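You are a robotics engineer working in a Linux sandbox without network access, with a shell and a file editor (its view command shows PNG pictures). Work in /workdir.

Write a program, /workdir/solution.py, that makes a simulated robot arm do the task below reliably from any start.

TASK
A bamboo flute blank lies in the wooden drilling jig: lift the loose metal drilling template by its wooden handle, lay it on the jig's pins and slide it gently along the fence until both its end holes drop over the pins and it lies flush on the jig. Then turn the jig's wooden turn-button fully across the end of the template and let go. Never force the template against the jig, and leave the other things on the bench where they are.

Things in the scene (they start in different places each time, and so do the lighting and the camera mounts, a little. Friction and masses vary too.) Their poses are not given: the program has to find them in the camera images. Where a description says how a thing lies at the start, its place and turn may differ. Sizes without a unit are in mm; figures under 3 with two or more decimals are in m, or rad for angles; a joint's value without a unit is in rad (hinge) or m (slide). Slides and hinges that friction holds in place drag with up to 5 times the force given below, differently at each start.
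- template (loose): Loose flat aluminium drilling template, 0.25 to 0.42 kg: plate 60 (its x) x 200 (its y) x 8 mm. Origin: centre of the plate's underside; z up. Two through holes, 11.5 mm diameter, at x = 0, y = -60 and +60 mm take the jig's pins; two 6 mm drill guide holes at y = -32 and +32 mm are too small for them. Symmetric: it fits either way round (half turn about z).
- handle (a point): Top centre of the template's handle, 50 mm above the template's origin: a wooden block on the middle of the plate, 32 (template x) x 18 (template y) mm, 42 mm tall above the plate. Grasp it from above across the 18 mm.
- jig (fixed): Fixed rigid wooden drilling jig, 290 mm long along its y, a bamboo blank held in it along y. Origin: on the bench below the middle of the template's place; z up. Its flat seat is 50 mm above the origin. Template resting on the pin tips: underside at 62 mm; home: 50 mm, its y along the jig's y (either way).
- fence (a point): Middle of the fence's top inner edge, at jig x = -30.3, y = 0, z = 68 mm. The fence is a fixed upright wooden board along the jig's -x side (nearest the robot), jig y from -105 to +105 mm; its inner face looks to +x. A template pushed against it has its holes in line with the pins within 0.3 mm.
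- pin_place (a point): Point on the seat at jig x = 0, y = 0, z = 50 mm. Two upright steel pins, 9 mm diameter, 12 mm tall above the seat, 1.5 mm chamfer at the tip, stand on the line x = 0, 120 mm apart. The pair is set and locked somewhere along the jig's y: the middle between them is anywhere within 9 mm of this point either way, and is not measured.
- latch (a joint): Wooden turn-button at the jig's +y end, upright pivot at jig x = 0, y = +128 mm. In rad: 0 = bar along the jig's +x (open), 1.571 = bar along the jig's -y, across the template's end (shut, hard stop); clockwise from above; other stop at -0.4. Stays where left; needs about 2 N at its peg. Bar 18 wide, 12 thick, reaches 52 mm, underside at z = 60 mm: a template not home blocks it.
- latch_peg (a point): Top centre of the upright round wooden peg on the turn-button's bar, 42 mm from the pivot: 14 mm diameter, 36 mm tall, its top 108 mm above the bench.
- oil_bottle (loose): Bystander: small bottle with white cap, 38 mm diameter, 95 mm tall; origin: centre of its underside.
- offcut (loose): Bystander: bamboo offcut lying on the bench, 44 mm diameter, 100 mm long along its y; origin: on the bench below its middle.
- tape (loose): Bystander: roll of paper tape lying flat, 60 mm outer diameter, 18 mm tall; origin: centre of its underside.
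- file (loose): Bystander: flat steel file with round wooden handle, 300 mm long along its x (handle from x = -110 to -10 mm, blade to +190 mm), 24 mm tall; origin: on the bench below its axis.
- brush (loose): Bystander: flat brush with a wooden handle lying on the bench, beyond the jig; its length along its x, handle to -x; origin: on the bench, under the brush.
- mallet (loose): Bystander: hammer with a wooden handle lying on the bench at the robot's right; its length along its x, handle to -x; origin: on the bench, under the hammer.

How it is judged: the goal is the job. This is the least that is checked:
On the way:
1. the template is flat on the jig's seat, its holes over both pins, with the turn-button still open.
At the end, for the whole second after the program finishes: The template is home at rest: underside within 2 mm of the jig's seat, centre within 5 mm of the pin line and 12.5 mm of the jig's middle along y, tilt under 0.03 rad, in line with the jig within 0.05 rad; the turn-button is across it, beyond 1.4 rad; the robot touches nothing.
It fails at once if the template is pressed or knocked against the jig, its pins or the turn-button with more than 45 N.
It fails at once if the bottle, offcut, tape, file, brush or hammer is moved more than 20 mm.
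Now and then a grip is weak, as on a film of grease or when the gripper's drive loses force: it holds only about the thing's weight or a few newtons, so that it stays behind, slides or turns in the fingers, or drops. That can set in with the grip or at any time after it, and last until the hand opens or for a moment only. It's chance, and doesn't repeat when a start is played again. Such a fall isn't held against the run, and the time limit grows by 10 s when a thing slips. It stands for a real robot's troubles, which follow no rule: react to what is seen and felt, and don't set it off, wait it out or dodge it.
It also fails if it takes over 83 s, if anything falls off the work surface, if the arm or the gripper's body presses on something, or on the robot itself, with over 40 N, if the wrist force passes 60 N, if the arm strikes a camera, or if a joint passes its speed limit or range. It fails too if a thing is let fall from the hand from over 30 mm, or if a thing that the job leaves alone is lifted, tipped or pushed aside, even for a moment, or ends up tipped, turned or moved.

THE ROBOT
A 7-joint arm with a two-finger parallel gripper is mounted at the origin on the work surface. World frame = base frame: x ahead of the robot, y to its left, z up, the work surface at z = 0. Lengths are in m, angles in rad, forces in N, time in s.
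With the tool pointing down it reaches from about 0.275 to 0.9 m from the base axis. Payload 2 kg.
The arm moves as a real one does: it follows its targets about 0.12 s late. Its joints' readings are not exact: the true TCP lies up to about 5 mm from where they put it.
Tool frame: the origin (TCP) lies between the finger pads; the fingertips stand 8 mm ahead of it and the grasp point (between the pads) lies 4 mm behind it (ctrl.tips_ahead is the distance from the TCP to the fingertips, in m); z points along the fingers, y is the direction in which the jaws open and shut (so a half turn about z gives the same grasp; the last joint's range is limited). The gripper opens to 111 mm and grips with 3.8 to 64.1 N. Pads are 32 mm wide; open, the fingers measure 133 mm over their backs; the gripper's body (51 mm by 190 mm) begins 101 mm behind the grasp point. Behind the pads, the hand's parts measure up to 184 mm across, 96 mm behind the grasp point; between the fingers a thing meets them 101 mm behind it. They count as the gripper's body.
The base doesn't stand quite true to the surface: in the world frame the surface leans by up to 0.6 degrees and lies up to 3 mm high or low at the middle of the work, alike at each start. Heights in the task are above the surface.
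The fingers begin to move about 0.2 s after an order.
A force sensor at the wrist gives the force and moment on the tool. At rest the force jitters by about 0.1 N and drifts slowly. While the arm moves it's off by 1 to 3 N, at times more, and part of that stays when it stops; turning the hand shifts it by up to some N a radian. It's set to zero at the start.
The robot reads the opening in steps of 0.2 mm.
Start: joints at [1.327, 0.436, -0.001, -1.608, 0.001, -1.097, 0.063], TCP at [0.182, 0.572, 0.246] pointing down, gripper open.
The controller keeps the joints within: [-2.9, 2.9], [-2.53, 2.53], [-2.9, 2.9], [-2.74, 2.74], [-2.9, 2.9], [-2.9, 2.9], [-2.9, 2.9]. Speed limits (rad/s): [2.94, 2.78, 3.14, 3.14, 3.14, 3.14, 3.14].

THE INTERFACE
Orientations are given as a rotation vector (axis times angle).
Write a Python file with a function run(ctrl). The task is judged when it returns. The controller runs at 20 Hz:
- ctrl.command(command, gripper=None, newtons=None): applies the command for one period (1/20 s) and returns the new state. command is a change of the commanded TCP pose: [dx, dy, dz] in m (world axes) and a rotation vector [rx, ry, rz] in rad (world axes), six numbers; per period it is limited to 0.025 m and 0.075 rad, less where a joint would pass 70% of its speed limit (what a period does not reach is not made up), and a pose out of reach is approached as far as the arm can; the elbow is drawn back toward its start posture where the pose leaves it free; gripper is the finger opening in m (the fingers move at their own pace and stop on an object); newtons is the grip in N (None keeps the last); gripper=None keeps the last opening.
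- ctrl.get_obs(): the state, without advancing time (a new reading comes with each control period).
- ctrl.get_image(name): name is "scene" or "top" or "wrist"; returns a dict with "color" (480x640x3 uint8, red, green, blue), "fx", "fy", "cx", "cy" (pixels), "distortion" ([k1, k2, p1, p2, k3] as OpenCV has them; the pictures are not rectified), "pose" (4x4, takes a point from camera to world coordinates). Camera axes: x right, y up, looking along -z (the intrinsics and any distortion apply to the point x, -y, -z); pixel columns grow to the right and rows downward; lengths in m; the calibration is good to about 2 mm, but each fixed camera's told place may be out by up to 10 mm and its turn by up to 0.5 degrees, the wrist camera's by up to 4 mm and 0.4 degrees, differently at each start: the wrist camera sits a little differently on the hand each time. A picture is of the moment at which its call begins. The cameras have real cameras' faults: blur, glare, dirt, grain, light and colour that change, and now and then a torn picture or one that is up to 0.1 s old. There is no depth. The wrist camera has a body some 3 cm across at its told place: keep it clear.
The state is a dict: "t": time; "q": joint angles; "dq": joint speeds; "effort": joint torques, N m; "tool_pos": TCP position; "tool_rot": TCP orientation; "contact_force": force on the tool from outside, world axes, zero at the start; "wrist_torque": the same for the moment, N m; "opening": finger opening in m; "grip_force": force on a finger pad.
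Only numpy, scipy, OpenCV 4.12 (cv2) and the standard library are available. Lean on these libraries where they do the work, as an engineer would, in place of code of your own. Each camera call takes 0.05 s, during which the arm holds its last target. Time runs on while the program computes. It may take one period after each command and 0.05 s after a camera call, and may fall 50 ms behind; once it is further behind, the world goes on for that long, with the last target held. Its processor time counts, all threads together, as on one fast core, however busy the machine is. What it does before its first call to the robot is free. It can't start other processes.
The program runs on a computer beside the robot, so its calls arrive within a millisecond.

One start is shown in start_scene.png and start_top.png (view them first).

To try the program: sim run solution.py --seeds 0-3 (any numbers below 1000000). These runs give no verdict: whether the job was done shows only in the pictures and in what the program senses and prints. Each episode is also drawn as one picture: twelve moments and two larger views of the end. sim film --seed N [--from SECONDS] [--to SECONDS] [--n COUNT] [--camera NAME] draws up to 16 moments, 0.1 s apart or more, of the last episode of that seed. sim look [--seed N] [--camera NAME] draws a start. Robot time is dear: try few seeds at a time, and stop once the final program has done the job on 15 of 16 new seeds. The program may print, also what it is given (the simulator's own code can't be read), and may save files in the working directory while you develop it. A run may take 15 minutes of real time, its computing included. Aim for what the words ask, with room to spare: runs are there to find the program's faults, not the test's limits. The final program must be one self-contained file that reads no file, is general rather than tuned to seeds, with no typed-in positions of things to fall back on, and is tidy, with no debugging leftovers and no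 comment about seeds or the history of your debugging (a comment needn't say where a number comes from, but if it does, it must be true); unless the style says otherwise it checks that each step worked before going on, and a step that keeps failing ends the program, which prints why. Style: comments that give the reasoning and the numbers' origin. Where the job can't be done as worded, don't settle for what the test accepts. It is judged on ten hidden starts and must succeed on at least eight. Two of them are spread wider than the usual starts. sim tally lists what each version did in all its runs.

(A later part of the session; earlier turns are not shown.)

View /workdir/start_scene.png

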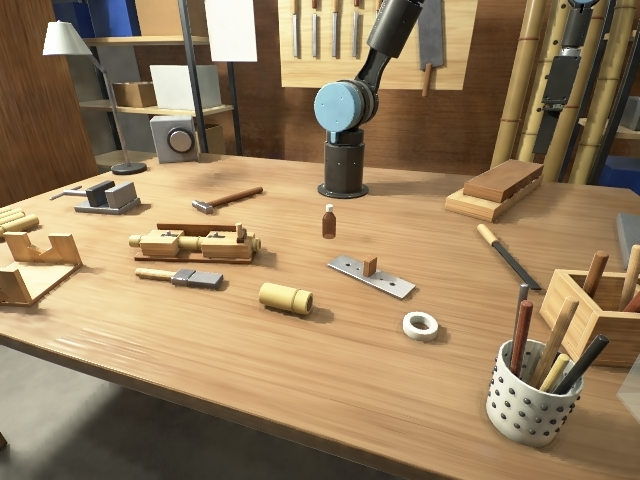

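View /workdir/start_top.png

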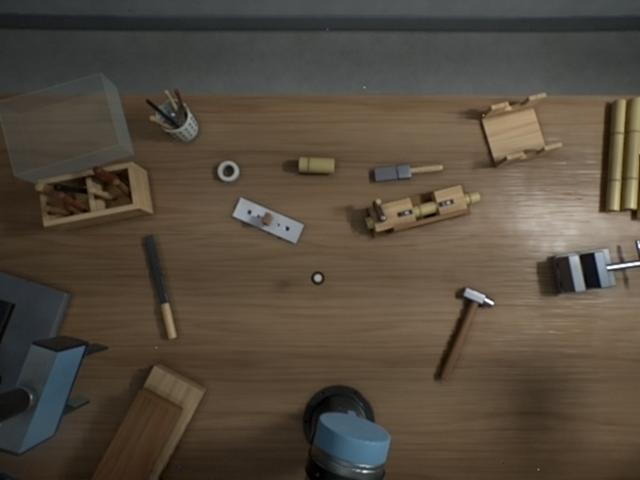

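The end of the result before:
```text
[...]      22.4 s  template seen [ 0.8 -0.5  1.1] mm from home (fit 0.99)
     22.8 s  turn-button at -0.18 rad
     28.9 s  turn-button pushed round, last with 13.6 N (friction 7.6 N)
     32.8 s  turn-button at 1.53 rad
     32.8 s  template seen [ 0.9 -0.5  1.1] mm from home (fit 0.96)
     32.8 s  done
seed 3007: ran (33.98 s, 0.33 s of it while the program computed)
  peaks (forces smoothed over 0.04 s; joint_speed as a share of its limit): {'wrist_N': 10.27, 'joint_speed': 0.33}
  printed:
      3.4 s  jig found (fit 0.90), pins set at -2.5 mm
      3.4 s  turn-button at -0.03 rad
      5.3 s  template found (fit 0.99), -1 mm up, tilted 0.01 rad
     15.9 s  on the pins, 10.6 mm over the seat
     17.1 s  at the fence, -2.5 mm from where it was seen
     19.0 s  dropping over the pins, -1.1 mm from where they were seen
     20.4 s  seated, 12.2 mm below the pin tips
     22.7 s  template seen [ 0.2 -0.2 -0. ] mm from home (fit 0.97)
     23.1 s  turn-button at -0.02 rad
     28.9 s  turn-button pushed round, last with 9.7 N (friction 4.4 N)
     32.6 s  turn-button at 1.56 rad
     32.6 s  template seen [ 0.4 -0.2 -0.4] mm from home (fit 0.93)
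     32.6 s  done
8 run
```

```bash
cd /workdir; sim run solution.py --seeds 3008-3015 > r2.txt; grep -E "^seed.*ran|peaks|fence|seated|letting|slipped|drawing|giving|done|button at 1" r2.txt; ls -t pics | head -18; sim tally solution.py | tail -30
python3 - <<'E'
import cv2,glob,numpy as np
O=[]
for s in range(3000,3016):
    im=cv2.imread(glob.glob(f'pics/film_*_{s}.png')[0])
    top=cv2.resize(im[675:,600:],(400,300));w=cv2.resize(im[675:,:600][40:280,80:600],(400,185));cv2.putText(w,str(s),(5,20),0,.7,(0,255,255),2)
    O.append(np.vstack([w,top[50:260]]))
cv2.imwrite('m.png',np.vstack([np.hstack(O[k:k+4]) for k in range(0,16,4)]))
E
```

View /workdir/m.png

```text
seed 3008: ran (33.06 s, 0.36 s of it while the program computed)
  peaks (forces smoothed over 0.04 s; joint_speed as a share of its limit): {'wrist_N': 8.77, 'joint_speed': 0.33}
     16.6 s  at the fence, +0.2 mm from where it was seen
     20.0 s  seated, 12.1 mm below the pin tips
     31.7 s  turn-button at 1.54 rad
     31.7 s  done
seed 3009: ran (33.95 s, 0.35 s of it while the program computed)
  peaks (forces smoothed over 0.04 s; joint_speed as a share of its limit): {'wrist_N': 13.81, 'joint_speed': 0.33}
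     17.5 s  at the fence, +0.3 mm from where it was seen
     21.0 s  seated, 11.9 mm below the pin tips
     32.6 s  turn-button at 1.54 rad
     32.6 s  done
seed 3010: ran (38.77 s, 0.42 s of it while the program computed)
  peaks (forces smoothed over 0.04 s; joint_speed as a share of its limit): {'wrist_N': 14.24, 'joint_speed': 0.33}
      7.8 s  the grip has weakened; letting go and looking again
     21.6 s  at the fence, +0.6 mm from where it was seen
     24.9 s  seated, 12.0 mm below the pin tips
     37.4 s  turn-button at 1.55 rad
     37.4 s  done
seed 3011: ran (33.95 s, 0.35 s of it while the program computed)
  peaks (forces smoothed over 0.04 s; joint_speed as a share of its limit): {'wrist_N': 11.23, 'joint_speed': 0.51}
     16.2 s  at the fence, +0.5 mm from where it was seen
     19.7 s  seated, 11.9 mm below the pin tips
     32.6 s  turn-button at 1.56 rad
     32.6 s  done
seed 3012: ran (32.33 s, 0.33 s of it while the program computed)
  peaks (forces smoothed over 0.04 s; joint_speed as a share of its limit): {'wrist_N': 16.98, 'joint_speed': 0.46}
     15.3 s  at the fence, -0.3 mm from where it was seen
     18.6 s  seated, 11.9 mm below the pin tips
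     31.0 s  turn-button at 1.54 rad
     31.0 s  done
seed 3013: ran (42.07 s, 0.37 s of it while the program computed)
  peaks (forces smoothed over 0.04 s; joint_speed as a share of its limit): {'wrist_N': 18.35, 'joint_speed': 0.53}
      9.8 s  the grip has weakened; letting go and looking again
     24.7 s  at the fence, +0.4 mm from where it was seen
     28.2 s  seated, 11.8 mm below the pin tips
     40.7 s  turn-button at 1.55 rad
     40.7 s  done
seed 3014: ran (33.92 s, 0.32 s of it while the program computed)
  peaks (forces smoothed over 0.04 s; joint_speed as a share of its limit): {'wrist_N': 11.6, 'joint_speed': 0.56}
     17.5 s  at the fence, +0.5 mm from where it was seen
     20.6 s  seated, 11.6 mm below the pin tips
     32.6 s  turn-button at 1.54 rad
     32.6 s  done
seed 3015: ran (33.47 s, 0.33 s of it while the program computed)
  peaks (forces smoothed over 0.04 s; joint_speed as a share of its limit): {'wrist_N': 8.67, 'joint_speed': 0.33}
     17.4 s  at the fence, +0.9 mm from where it was seen
     20.7 s  seated, 12.0 mm below the pin tips
     32.1 s  turn-button at 1.55 rad
     32.1 s  done
film_56_3015.png
film_56_3014.png
film_56_3013.png
film_56_3012.png
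film_56_3011.png
film_56_3010.png
film_56_3009.png
film_56_3008.png
film_48_3007.png
film_48_3006.png
film_48_3005.png
film_48_3004.png
film_48_3003.png
film_48_3002.png
film_48_3001.png
film_48_3000.png
film_40_2004.png
film_39_2004.png
versions 1-7: 14 runs
version 8, dev.py: 6 runs, on seeds 100-105; peak wrist force 20 N, highest fall 0 mm, largest shift of a thing to be left alone 0 mm
version 9, inj_c.py: 2 runs, on seeds 6-7; peak wrist force 14 N, highest fall 50 mm, largest shift of a thing to be left alone 140 mm
version 10, inj_f.py: 1 runs, on seeds 8; peak wrist force 16 N, highest fall 2 mm, largest shift of a thing to be left alone 0 mm
version 11, inj_g.py: 1 runs, on seeds 15; peak wrist force 12 N, highest fall 0 mm, largest shift of a thing to be left alone 0 mm
version 12, inj_d.py: 1 runs, on seeds 100; peak wrist force 12 N, highest fall 0 mm, largest shift of a thing to be left alone 0 mm
version 13, inj_f.py: 1 runs, on seeds 8; peak wrist force 16 N, highest fall 8 mm, largest shift of a thing to be left alone 26 mm
version 14, inj_h.py: 2 runs, on seeds 16-17; peak wrist force 15 N, highest fall 13 mm, largest shift of a thing to be left alone 0 mm
version 15, inj_f.py: 1 runs, on seeds 8; peak wrist force 16 N, highest fall 2 mm, largest shift of a thing to be left alone 0 mm
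version 16, inj_h.py: 1 runs, on seeds 16; peak wrist force 15 N, highest fall 22 mm, largest shift of a thing to be left alone 0 mm
version 17, solution.py: 8 runs, on seeds 2000-2007; peak wrist force 19 N, highest fall 45 mm, largest shift of a thing to be left alone 1 mm
version 18, dev.py: 1 runs, on seeds 2004; peak wrist force 7 N, highest fall 0 mm, largest shift of a thing to be left alone 0 mm
version 19, solution.py as it stands: 17 runs, on seeds 2004,3000-3015; peak wrist force 18 N, highest fall 0 mm, largest shift of a thing to be left alone 0 mm
```

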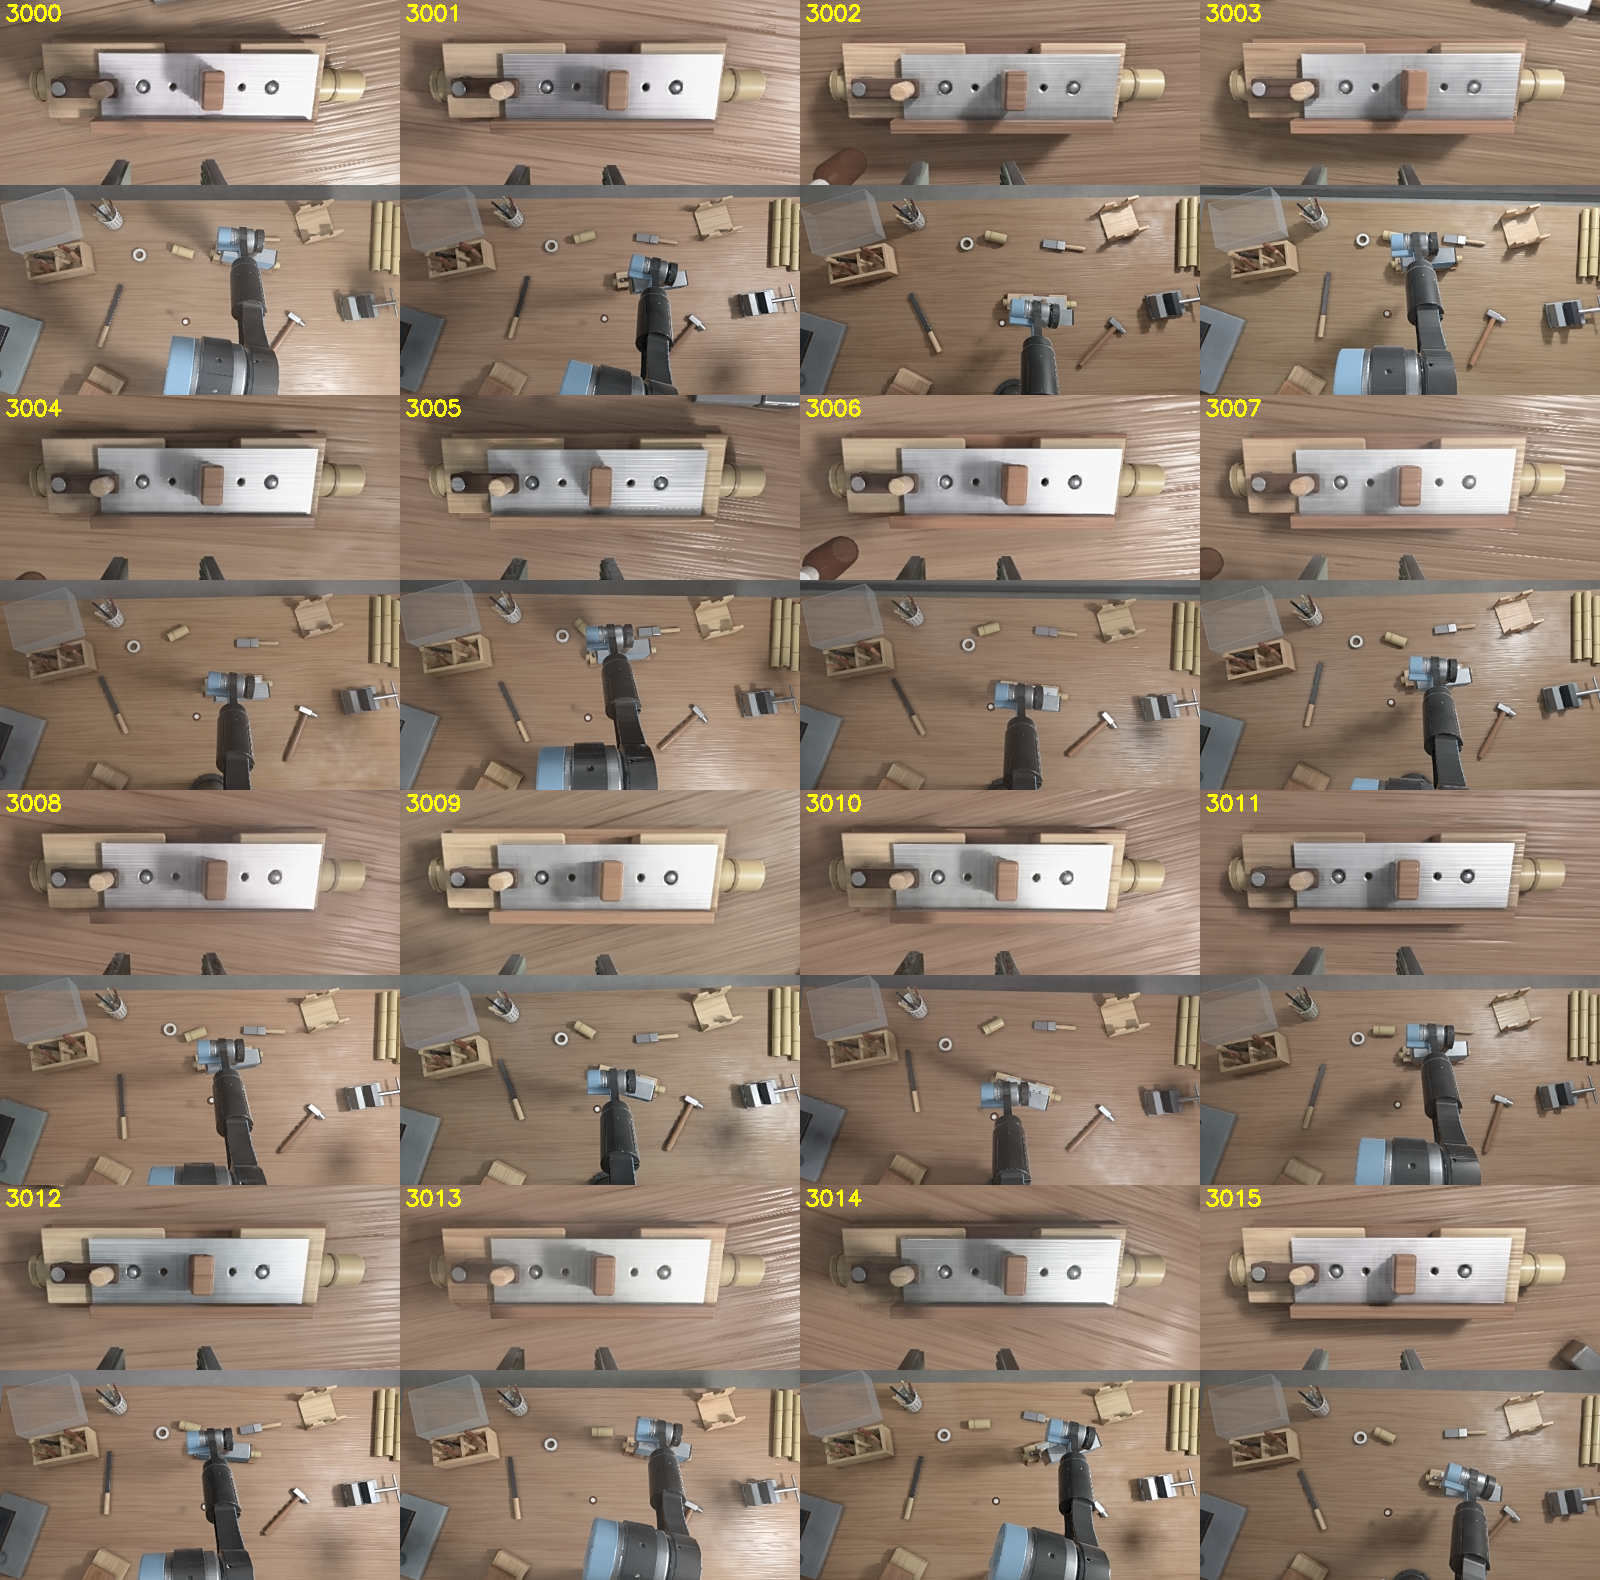

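```bash
cd /workdir; f=$(sim film --seed 2000 --from 8.6 --to 11.6 --n 12 --camera wrist | awk '{print $2}'); cp $f m.png; sed -n '345,$p' solution.py | head -330
```

View /workdir/m.png

```text
                       ring(PEG_RADIUS + 2 * MM), ring(PEG_RADIUS - 2 * MM), ring(2 * MM)])

    def score(angle):
        """The bar is darker than what lies beside it; the peg's top is paler than most of
        its surroundings, paler than the bar, and evenly lit. No single cue is enough: in
        dim light the template's bright corner can outdo the bar's own edges."""
        beside, bar_edge, bar_middle, around, peg_edge, peg_middle = view.at(
            apply(latch_frame(jig, angle), probes))[..., 0]
        bar, peg = np.r_[bar_edge, bar_middle], np.r_[peg_edge, peg_middle]
        return (np.mean(beside - bar_edge) + np.median(peg_edge - around)
                + 0.5 * (np.median(peg) - np.median(bar)) - np.std(peg))

    return max(np.arange(-0.5, LATCH_SHUT + 0.15, 0.01), key=score)


def way_out(view, T):
    """If something dark (the file's blade) overhangs the plate's rim, the shortest shift in
    the template's frame that draws the plate out from under it; otherwise None. A shadow
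    darkens the rim too, but leaves the change from metal to wood across it."""
    rim, inset = PLATE_RIM[:, :3], 3 * MM * PLATE_RIM[:, 3:6]
    inside, outside = view.at(apply(T, [rim - inset, rim + inset]))
    contrast = np.median(inside[:, 1] - outside[:, 1])
    covered = ((inside[:, 0] < np.median(inside[:, 0]) - 0.45)
               & (inside[:, 1] - outside[:, 1] < 0.3 * contrast)
               & (outside[:, 1] > np.median(outside[:, 1]) + 0.5 * contrast))
    if covered.sum() < 4:
        return None
    shifts = [way * ((rim[covered] @ way).max() - (rim @ way).min() + 12 * MM)
              for way in np.array([[1, 0, 0], [-1, 0, 0], [0, 1, 0], [0, -1, 0]])]
    shortest = min(shifts, key=np.linalg.norm)
    # Anything wider than the blade can reach over one end is a misreading.
    return shortest if np.linalg.norm(shortest) < 65 * MM else None


# ------------------------------------------------------------------ motion
PERIOD = 0.05
# The "hand" frame is the tool's turned over, so that a level pose points the fingers down.
TURN_OVER = pose([0, 0, 0], Rotation.from_euler("x", np.pi))
BUMP_FORCE = 15     # N; well above weight (4 N) plus sensor error (3 N), well below 40 N


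class Setback(Exception):
    """A step did not work."""


class Arm:
    def __init__(self, ctrl):
        self.ctrl = ctrl
        self.state = ctrl.get_obs()
        self.target = self.hand

    @property
    def hand(self):
        tool = pose(self.state["tool_pos"], Rotation.from_rotvec(self.state["tool_rot"]))
        return tool @ TURN_OVER

    @property
    def force(self):
        return np.array(self.state["contact_force"])

    def view(self, camera="wrist"):
        image = self.ctrl.get_image(camera)
        self.state = self.ctrl.get_obs()
        return View(image)

    def step(self, target, **grip):
        self.state = self.ctrl.command(np.concatenate(difference(self.target, target)), **grip)
        self.target = target

    def nudge(self, shift):
        self.step(pose(shift) @ self.target)

    def wait(self, seconds):
        for _ in range(round(seconds / PERIOD)):
            self.step(self.target)

    def mean_force(self):
        """The force at rest, averaged over 0.2 s."""
        readings = []
        for _ in range(4):
            self.step(self.target)
            readings.append(self.force)
        return np.mean(readings, axis=0)

    def move(self, goal, speed=0.4, settle=0.3, watch=None, **grip):
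        """Move straight to `goal`, starting and stopping smoothly (1 m/s^2, 4 rad/s^2). The
        peak rates (`speed`, 1.1 rad/s) are inside the controller's limits, so that `target`
        keeps track of the commanded pose. `watch` runs each period and may raise a Setback."""
        start = self.target
        limit = max(BUMP_FORCE, np.linalg.norm(self.force) + 8)
        shift, turn = difference(start, goal)
        distance, angle = np.linalg.norm(shift), np.linalg.norm(turn)
        # The curve 3u^2 - 2u^3 has a peak slope of 1.5 and a peak curvature of 6.
        seconds = max(1.5 * distance / speed, 1.5 * angle / 1.1,
                      np.sqrt(6 * distance / 1.0), np.sqrt(6 * angle / 4.0), PERIOD)
        count = int(np.ceil(seconds / PERIOD))
        path = [start]
        for i in range(1, count + round(settle / PERIOD) + 1):
            u = min(i / count, 1)
            u = u * u * (3 - 2 * u)
            path.append(pose(start[:3, 3] + u * shift,
                             Rotation.from_rotvec(u * turn) * Rotation.from_matrix(start[:3, :3])))
            self.step(path[-1], **grip)
            if np.linalg.norm(self.force) > limit:
                for earlier in path[-2:-8:-1]:      # retrace the 0.12 s of lag and some more
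                    self.step(earlier)
                self.wait(0.2)
                raise Setback("the hand bumped into something")
            if watch:
                watch()
        # A settled hand is within 3 mm and 0.01 rad of its target. If it is well off, the
        # goal was out of reach and the controller has cut the commands short.
        shift, turn = difference(self.hand, goal)
        if settle >= 0.3 and (np.linalg.norm(shift) > 7 * MM or np.linalg.norm(turn) > 0.04):
            self.wait(0.4)
            self.target = self.hand

    def rise_to(self, z, **options):
        if z > self.target[2, 3]:
            self.move(flat(z=z - self.target[2, 3]) @ self.target, **options)

    def open(self, width):
        """Open the fingers and wait until they are there."""
        for _ in range(30):
            self.step(self.target, gripper=width)
            if self.state["opening"] > width - 3 * MM:
                return
        raise Setback("the fingers do not open")


# --------------------------------------------------------------------- job
HOVER_Z = 150 * MM      # TCP height for looking; the peg, at 108 mm, is the tallest thing near
TRAVEL_Z = 140 * MM     # least TCP height for moving about with an empty hand
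CARRY_Z = 130 * MM      # the carried template's underside: clears the peg after a 20 mm slip
GRASP_Z = 30 * MM       # TCP over the template's origin: fingertips 14 mm above the plate
OPENING = 50 * MM       # 16 mm each side of the handle; the camera may be 6 mm out
GRIP_FORCE = 45         # N; over ten times the template's weight
PRESS_FORCE = 4.0       # N on the pins, about the template's own weight
FENCE_FORCE = 2.5       # N; more than the friction on the pin tips (about 1 N, measured)
PIN_HEIGHT = PIN_TIP_Z - SEAT_Z
# The template is laid down clear of the fence, which is seen to about 1 mm, yet near enough
# to balance on the pins' flat tips (3 mm radius) should the grip fail.
OFF_FENCE = 2.6 * MM
# It starts short of the pins, on the side away from the turn-button. A hole catches its pin
# within 2.75 mm (1.25 mm of play and the 1.5 mm chamfer).
SLIDE_SEEN = np.array([-7, 5]) * MM                             # about the pins as seen
SLIDE_ALL = np.array([-PIN_RANGE - 4 * MM, PIN_RANGE + 2 * MM])  # about the jig's middle
ATTEMPTS = 4            # about as many as the time limit has room for


class Job:
    def __init__(self, ctrl):
        self.arm = Arm(ctrl)
        self.parked = self.arm.target   # the start pose hides nothing from the top camera
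        self.jig = None                 # the jig's pose
        self.home = None                # the template's pose when it is on the pins
        self.held = None                # the template's pose in the hand's frame
        self.latch_is_clear = False     # the turn-button is known to be out of the way

    def say(self, text):
        print(f"{self.arm.state['t']:5.1f} s  {text}")

    def run(self):
        jigs = self.survey(JIG_SKETCH, np.radians(np.arange(-72, 73, 4)))
        templates = self.survey(TEMPLATE_SKETCH, ANY_YAW)
        self.clear_latch(self.find_jig(jigs))
        self.place_template(templates[0])
        self.shut_latch()
        self.say("done")

    # -- finding things
    def survey(self, sketch, yaws):
        """Likely poses of a thing from the top camera, over the arm's reach ahead of it."""
        matches = sketch.search(self.arm.view("top"), flat(0.55, 0), 0.45, yaws, 4 * MM)
        return [T for _, T in matches]

    def view_jig(self, jig, along=35 * MM):
        """The camera sits 82 mm ahead of the TCP: from here it sees the seat and the
        turn-button nearly from above and clear of the fingers."""
        self.arm.rise_to(TRAVEL_Z, settle=0)
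        self.arm.move(level(jig) @ flat(-60 * MM, along, HOVER_Z), gripper=OPENING)
        return self.arm.view()

    def find_jig(self, guesses):
        for guess in guesses:
            for along in (35 * MM, -10 * MM):   # a second place escapes glare or dirt
                view = self.view_jig(guess, along)
                yaws = yaw_of(guess) + np.radians(np.arange(-9, 9.1, 1.5))
                _, rough = JIG_SKETCH.search(view, guess, 35 * MM, yaws, 1.5 * MM)[0]
                # The bench leans by 0.01 rad at most, so the seat's tilt is held near zero.
                jig, quality = fit_edges(view, rough, JIG_EDGES, tilt_spread=0.003)
                if quality > GOOD_FIT:
                    shift = pin_shift(view, jig)
                    self.jig, self.home = jig, jig @ flat(0, shift, SEAT_Z)
                    self.say(f"jig found (fit {quality:.2f}), pins set at {shift / MM:+.1f} mm")
                    return view
        raise Setback("the jig was not found")

    def facing_ahead(self, template):
        """Of the template's two equal poses, the one nearer to the jig's heading and to
        straight out from the base, which is the middle of the last joint's range."""
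        outward = template[:2, 3] / np.linalg.norm(template[:2, 3])
        if template[:2, 0] @ (self.jig[:2, 0] + outward) < 0:
            return template @ flat(yaw=np.pi)
        return template

    def measure_template(self, guess):
        """Look at the template from close above. Returns its pose and the view, or None."""
        guess = level(self.facing_ahead(guess))
        for back in (50 * MM, 70 * MM):     # a second place escapes glare or dirt
            above = guess @ flat(-back)
            above[2, 3] = HOVER_Z + np.clip(guess[2, 3], 0, PIN_TIP_Z) / 2
            self.arm.rise_to(TRAVEL_Z, settle=0)
            self.arm.move(above, gripper=OPENING)
            view = self.arm.view()
            template, quality = locate_template(view, guess)
            if quality > GOOD_FIT:
                self.say(f"template found (fit {quality:.2f}), {template[2, 3] / MM:.0f} mm up, "
                         f"tilted {tilt_of(template):.2f} rad")
                return self.facing_ahead(template), view
        return None

    def find_template(self, guess):
        """Try the guess, if any; failing that, clear the top camera's view and search afresh."""
        if guess is not None and (found := self.measure_template(guess)):
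            return found
        self.arm.move(self.parked)
        for guess in self.survey(TEMPLATE_SKETCH, ANY_YAW)[:2]:
            if found := self.measure_template(guess):
                return found
        raise Setback("the template was not found lying handle up")

    def find_fallen(self, last_seen):
        """Where the template has ended up, by a wide view over where it was lost, or None."""
        above = level(last_seen) @ flat(-60 * MM)
        above[2, 3] = 250 * MM
        self.arm.rise_to(TRAVEL_Z, settle=0)
        self.arm.move(above, gripper=0.11)
        view = self.arm.view()
        x, y = last_seen[:2, 3]
        matches = [TEMPLATE_SKETCH.search(view, flat(x, y, z), 0.13, ANY_YAW, 3 * MM)[0]
                   for z in (0, PIN_TIP_Z / 2, PIN_TIP_Z)]
        score, template = max(matches, key=lambda match: match[0])
        return template if score > 0.55 else None   # a template in plain view scores about 0.9

    # -- holding the template
    def see_in_hand(self, expected):
        """The template's pose in the hand's frame. Between flat pads it can only slide
        down, or swing about the line through them; those poses are tried if need be."""
        swings = [pose([0, 0, 0], Rotation.from_euler("y", a)) for a in (0, -0.3, 0.3)]
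        for _ in range(2):
            view, hand = self.arm.view(), self.arm.hand
            starts = [hand @ swing @ flat(z=-drop * MM) @ expected
                      for swing in swings for drop in (0, 10, 20)]
            # The fingers hide about a tenth of the edges.
            template, quality = fit_template(view, starts, 0.1, enough=0.72)
            if quality > 0.9 * GOOD_FIT:
                return inv(hand) @ template
        raise Setback("the template is not seen in the hand")

    def update_held(self):
        self.check_pinch()
        self.held = self.see_in_hand(self.held)

    def has_slipped(self):
        """Measure the template in the hand anew, and tell whether it has moved by more
        than the measuring error."""
        before = self.held
        self.update_held()
        shift, turn = difference(before, self.held)
        return np.linalg.norm(shift) > 2.5 * MM or np.linalg.norm(turn) > 0.06

    def pinching(self):
        return abs(self.arm.state["opening"] - 2 * HANDLE_HALF[1]) < 4 * MM

    def check_pinch(self):
        if not self.pinching():
            raise Setback("the handle is not between the fingers")

    def hand_for(self, template):
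        """The hand's pose that puts the held template level at `template`."""
        return level(template) @ inv(level_if_nearly(self.held))

    def grasp(self, template):
        arm = self.arm
        if tilt_of(template) > 0.75:
            raise Setback("the template lies too steeply to be picked up")
        template = level_if_nearly(template)
        arm.move(template @ flat(z=GRASP_Z + 55 * MM), settle=0)
        arm.move(template @ flat(z=GRASP_Z), speed=0.08, settle=0.1)
        for _ in range(30):
            arm.step(arm.target, gripper=0, newtons=GRIP_FORCE)
            if arm.state["grip_force"] > 0.8 * GRIP_FORCE:
                break
        else:
            raise Setback("the grip does not build up")
        arm.wait(0.15)
        self.check_pinch()
        self.held = self.see_in_hand(inv(arm.hand) @ template)

    def lift(self, draw_out):
        """Lift in two stages. If the grip fails on the way, the hand goes back down."""
        arm = self.arm
        if draw_out is not None:
            self.say("drawing the template out from under something")
            arm.move(arm.target @ pose(draw_out), speed=0.04)
        rest, grasped = arm.target, self.held

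        def check_grip():
            """A sound grip reads within 0.5 N of what was ordered."""
            self.check_pinch()
            if arm.state["grip_force"] < GRIP_FORCE - 1.5:
                raise Setback("the grip has weakened")

        try:
            for z, speed in ((rest[2, 3] + 15 * MM, 0.04),
                             (self.jig[2, 3] + CARRY_Z - self.held[2, 3], 0.3)):
                arm.rise_to(z, speed=speed, settle=0.15, watch=check_grip)
                if self.has_slipped():
                    raise Setback("the template slips in the fingers")
        except Setback:
            arm.wait(0.2)
            if self.pinching():
                # Stop short by the slip, and by what a swing may have lowered the plate.
                self.update_held()
                shift, turn = difference(grasped, self.held)
                short = np.linalg.norm(shift) + PLATE_HALF[0] * np.linalg.norm(turn) + 6 * MM
                if arm.target[2, 3] > rest[2, 3] + short:
                    arm.move(flat(z=short) @ rest, speed=0.15, settle=0.1, watch=self.check_pinch)
            raise
```

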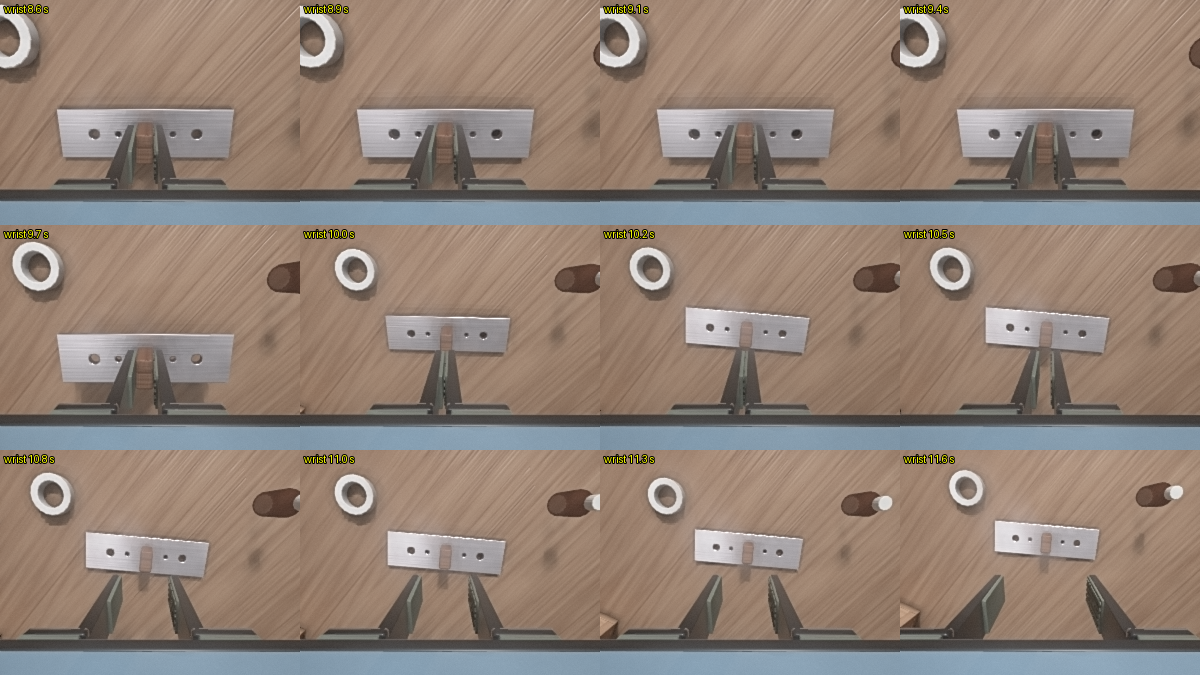

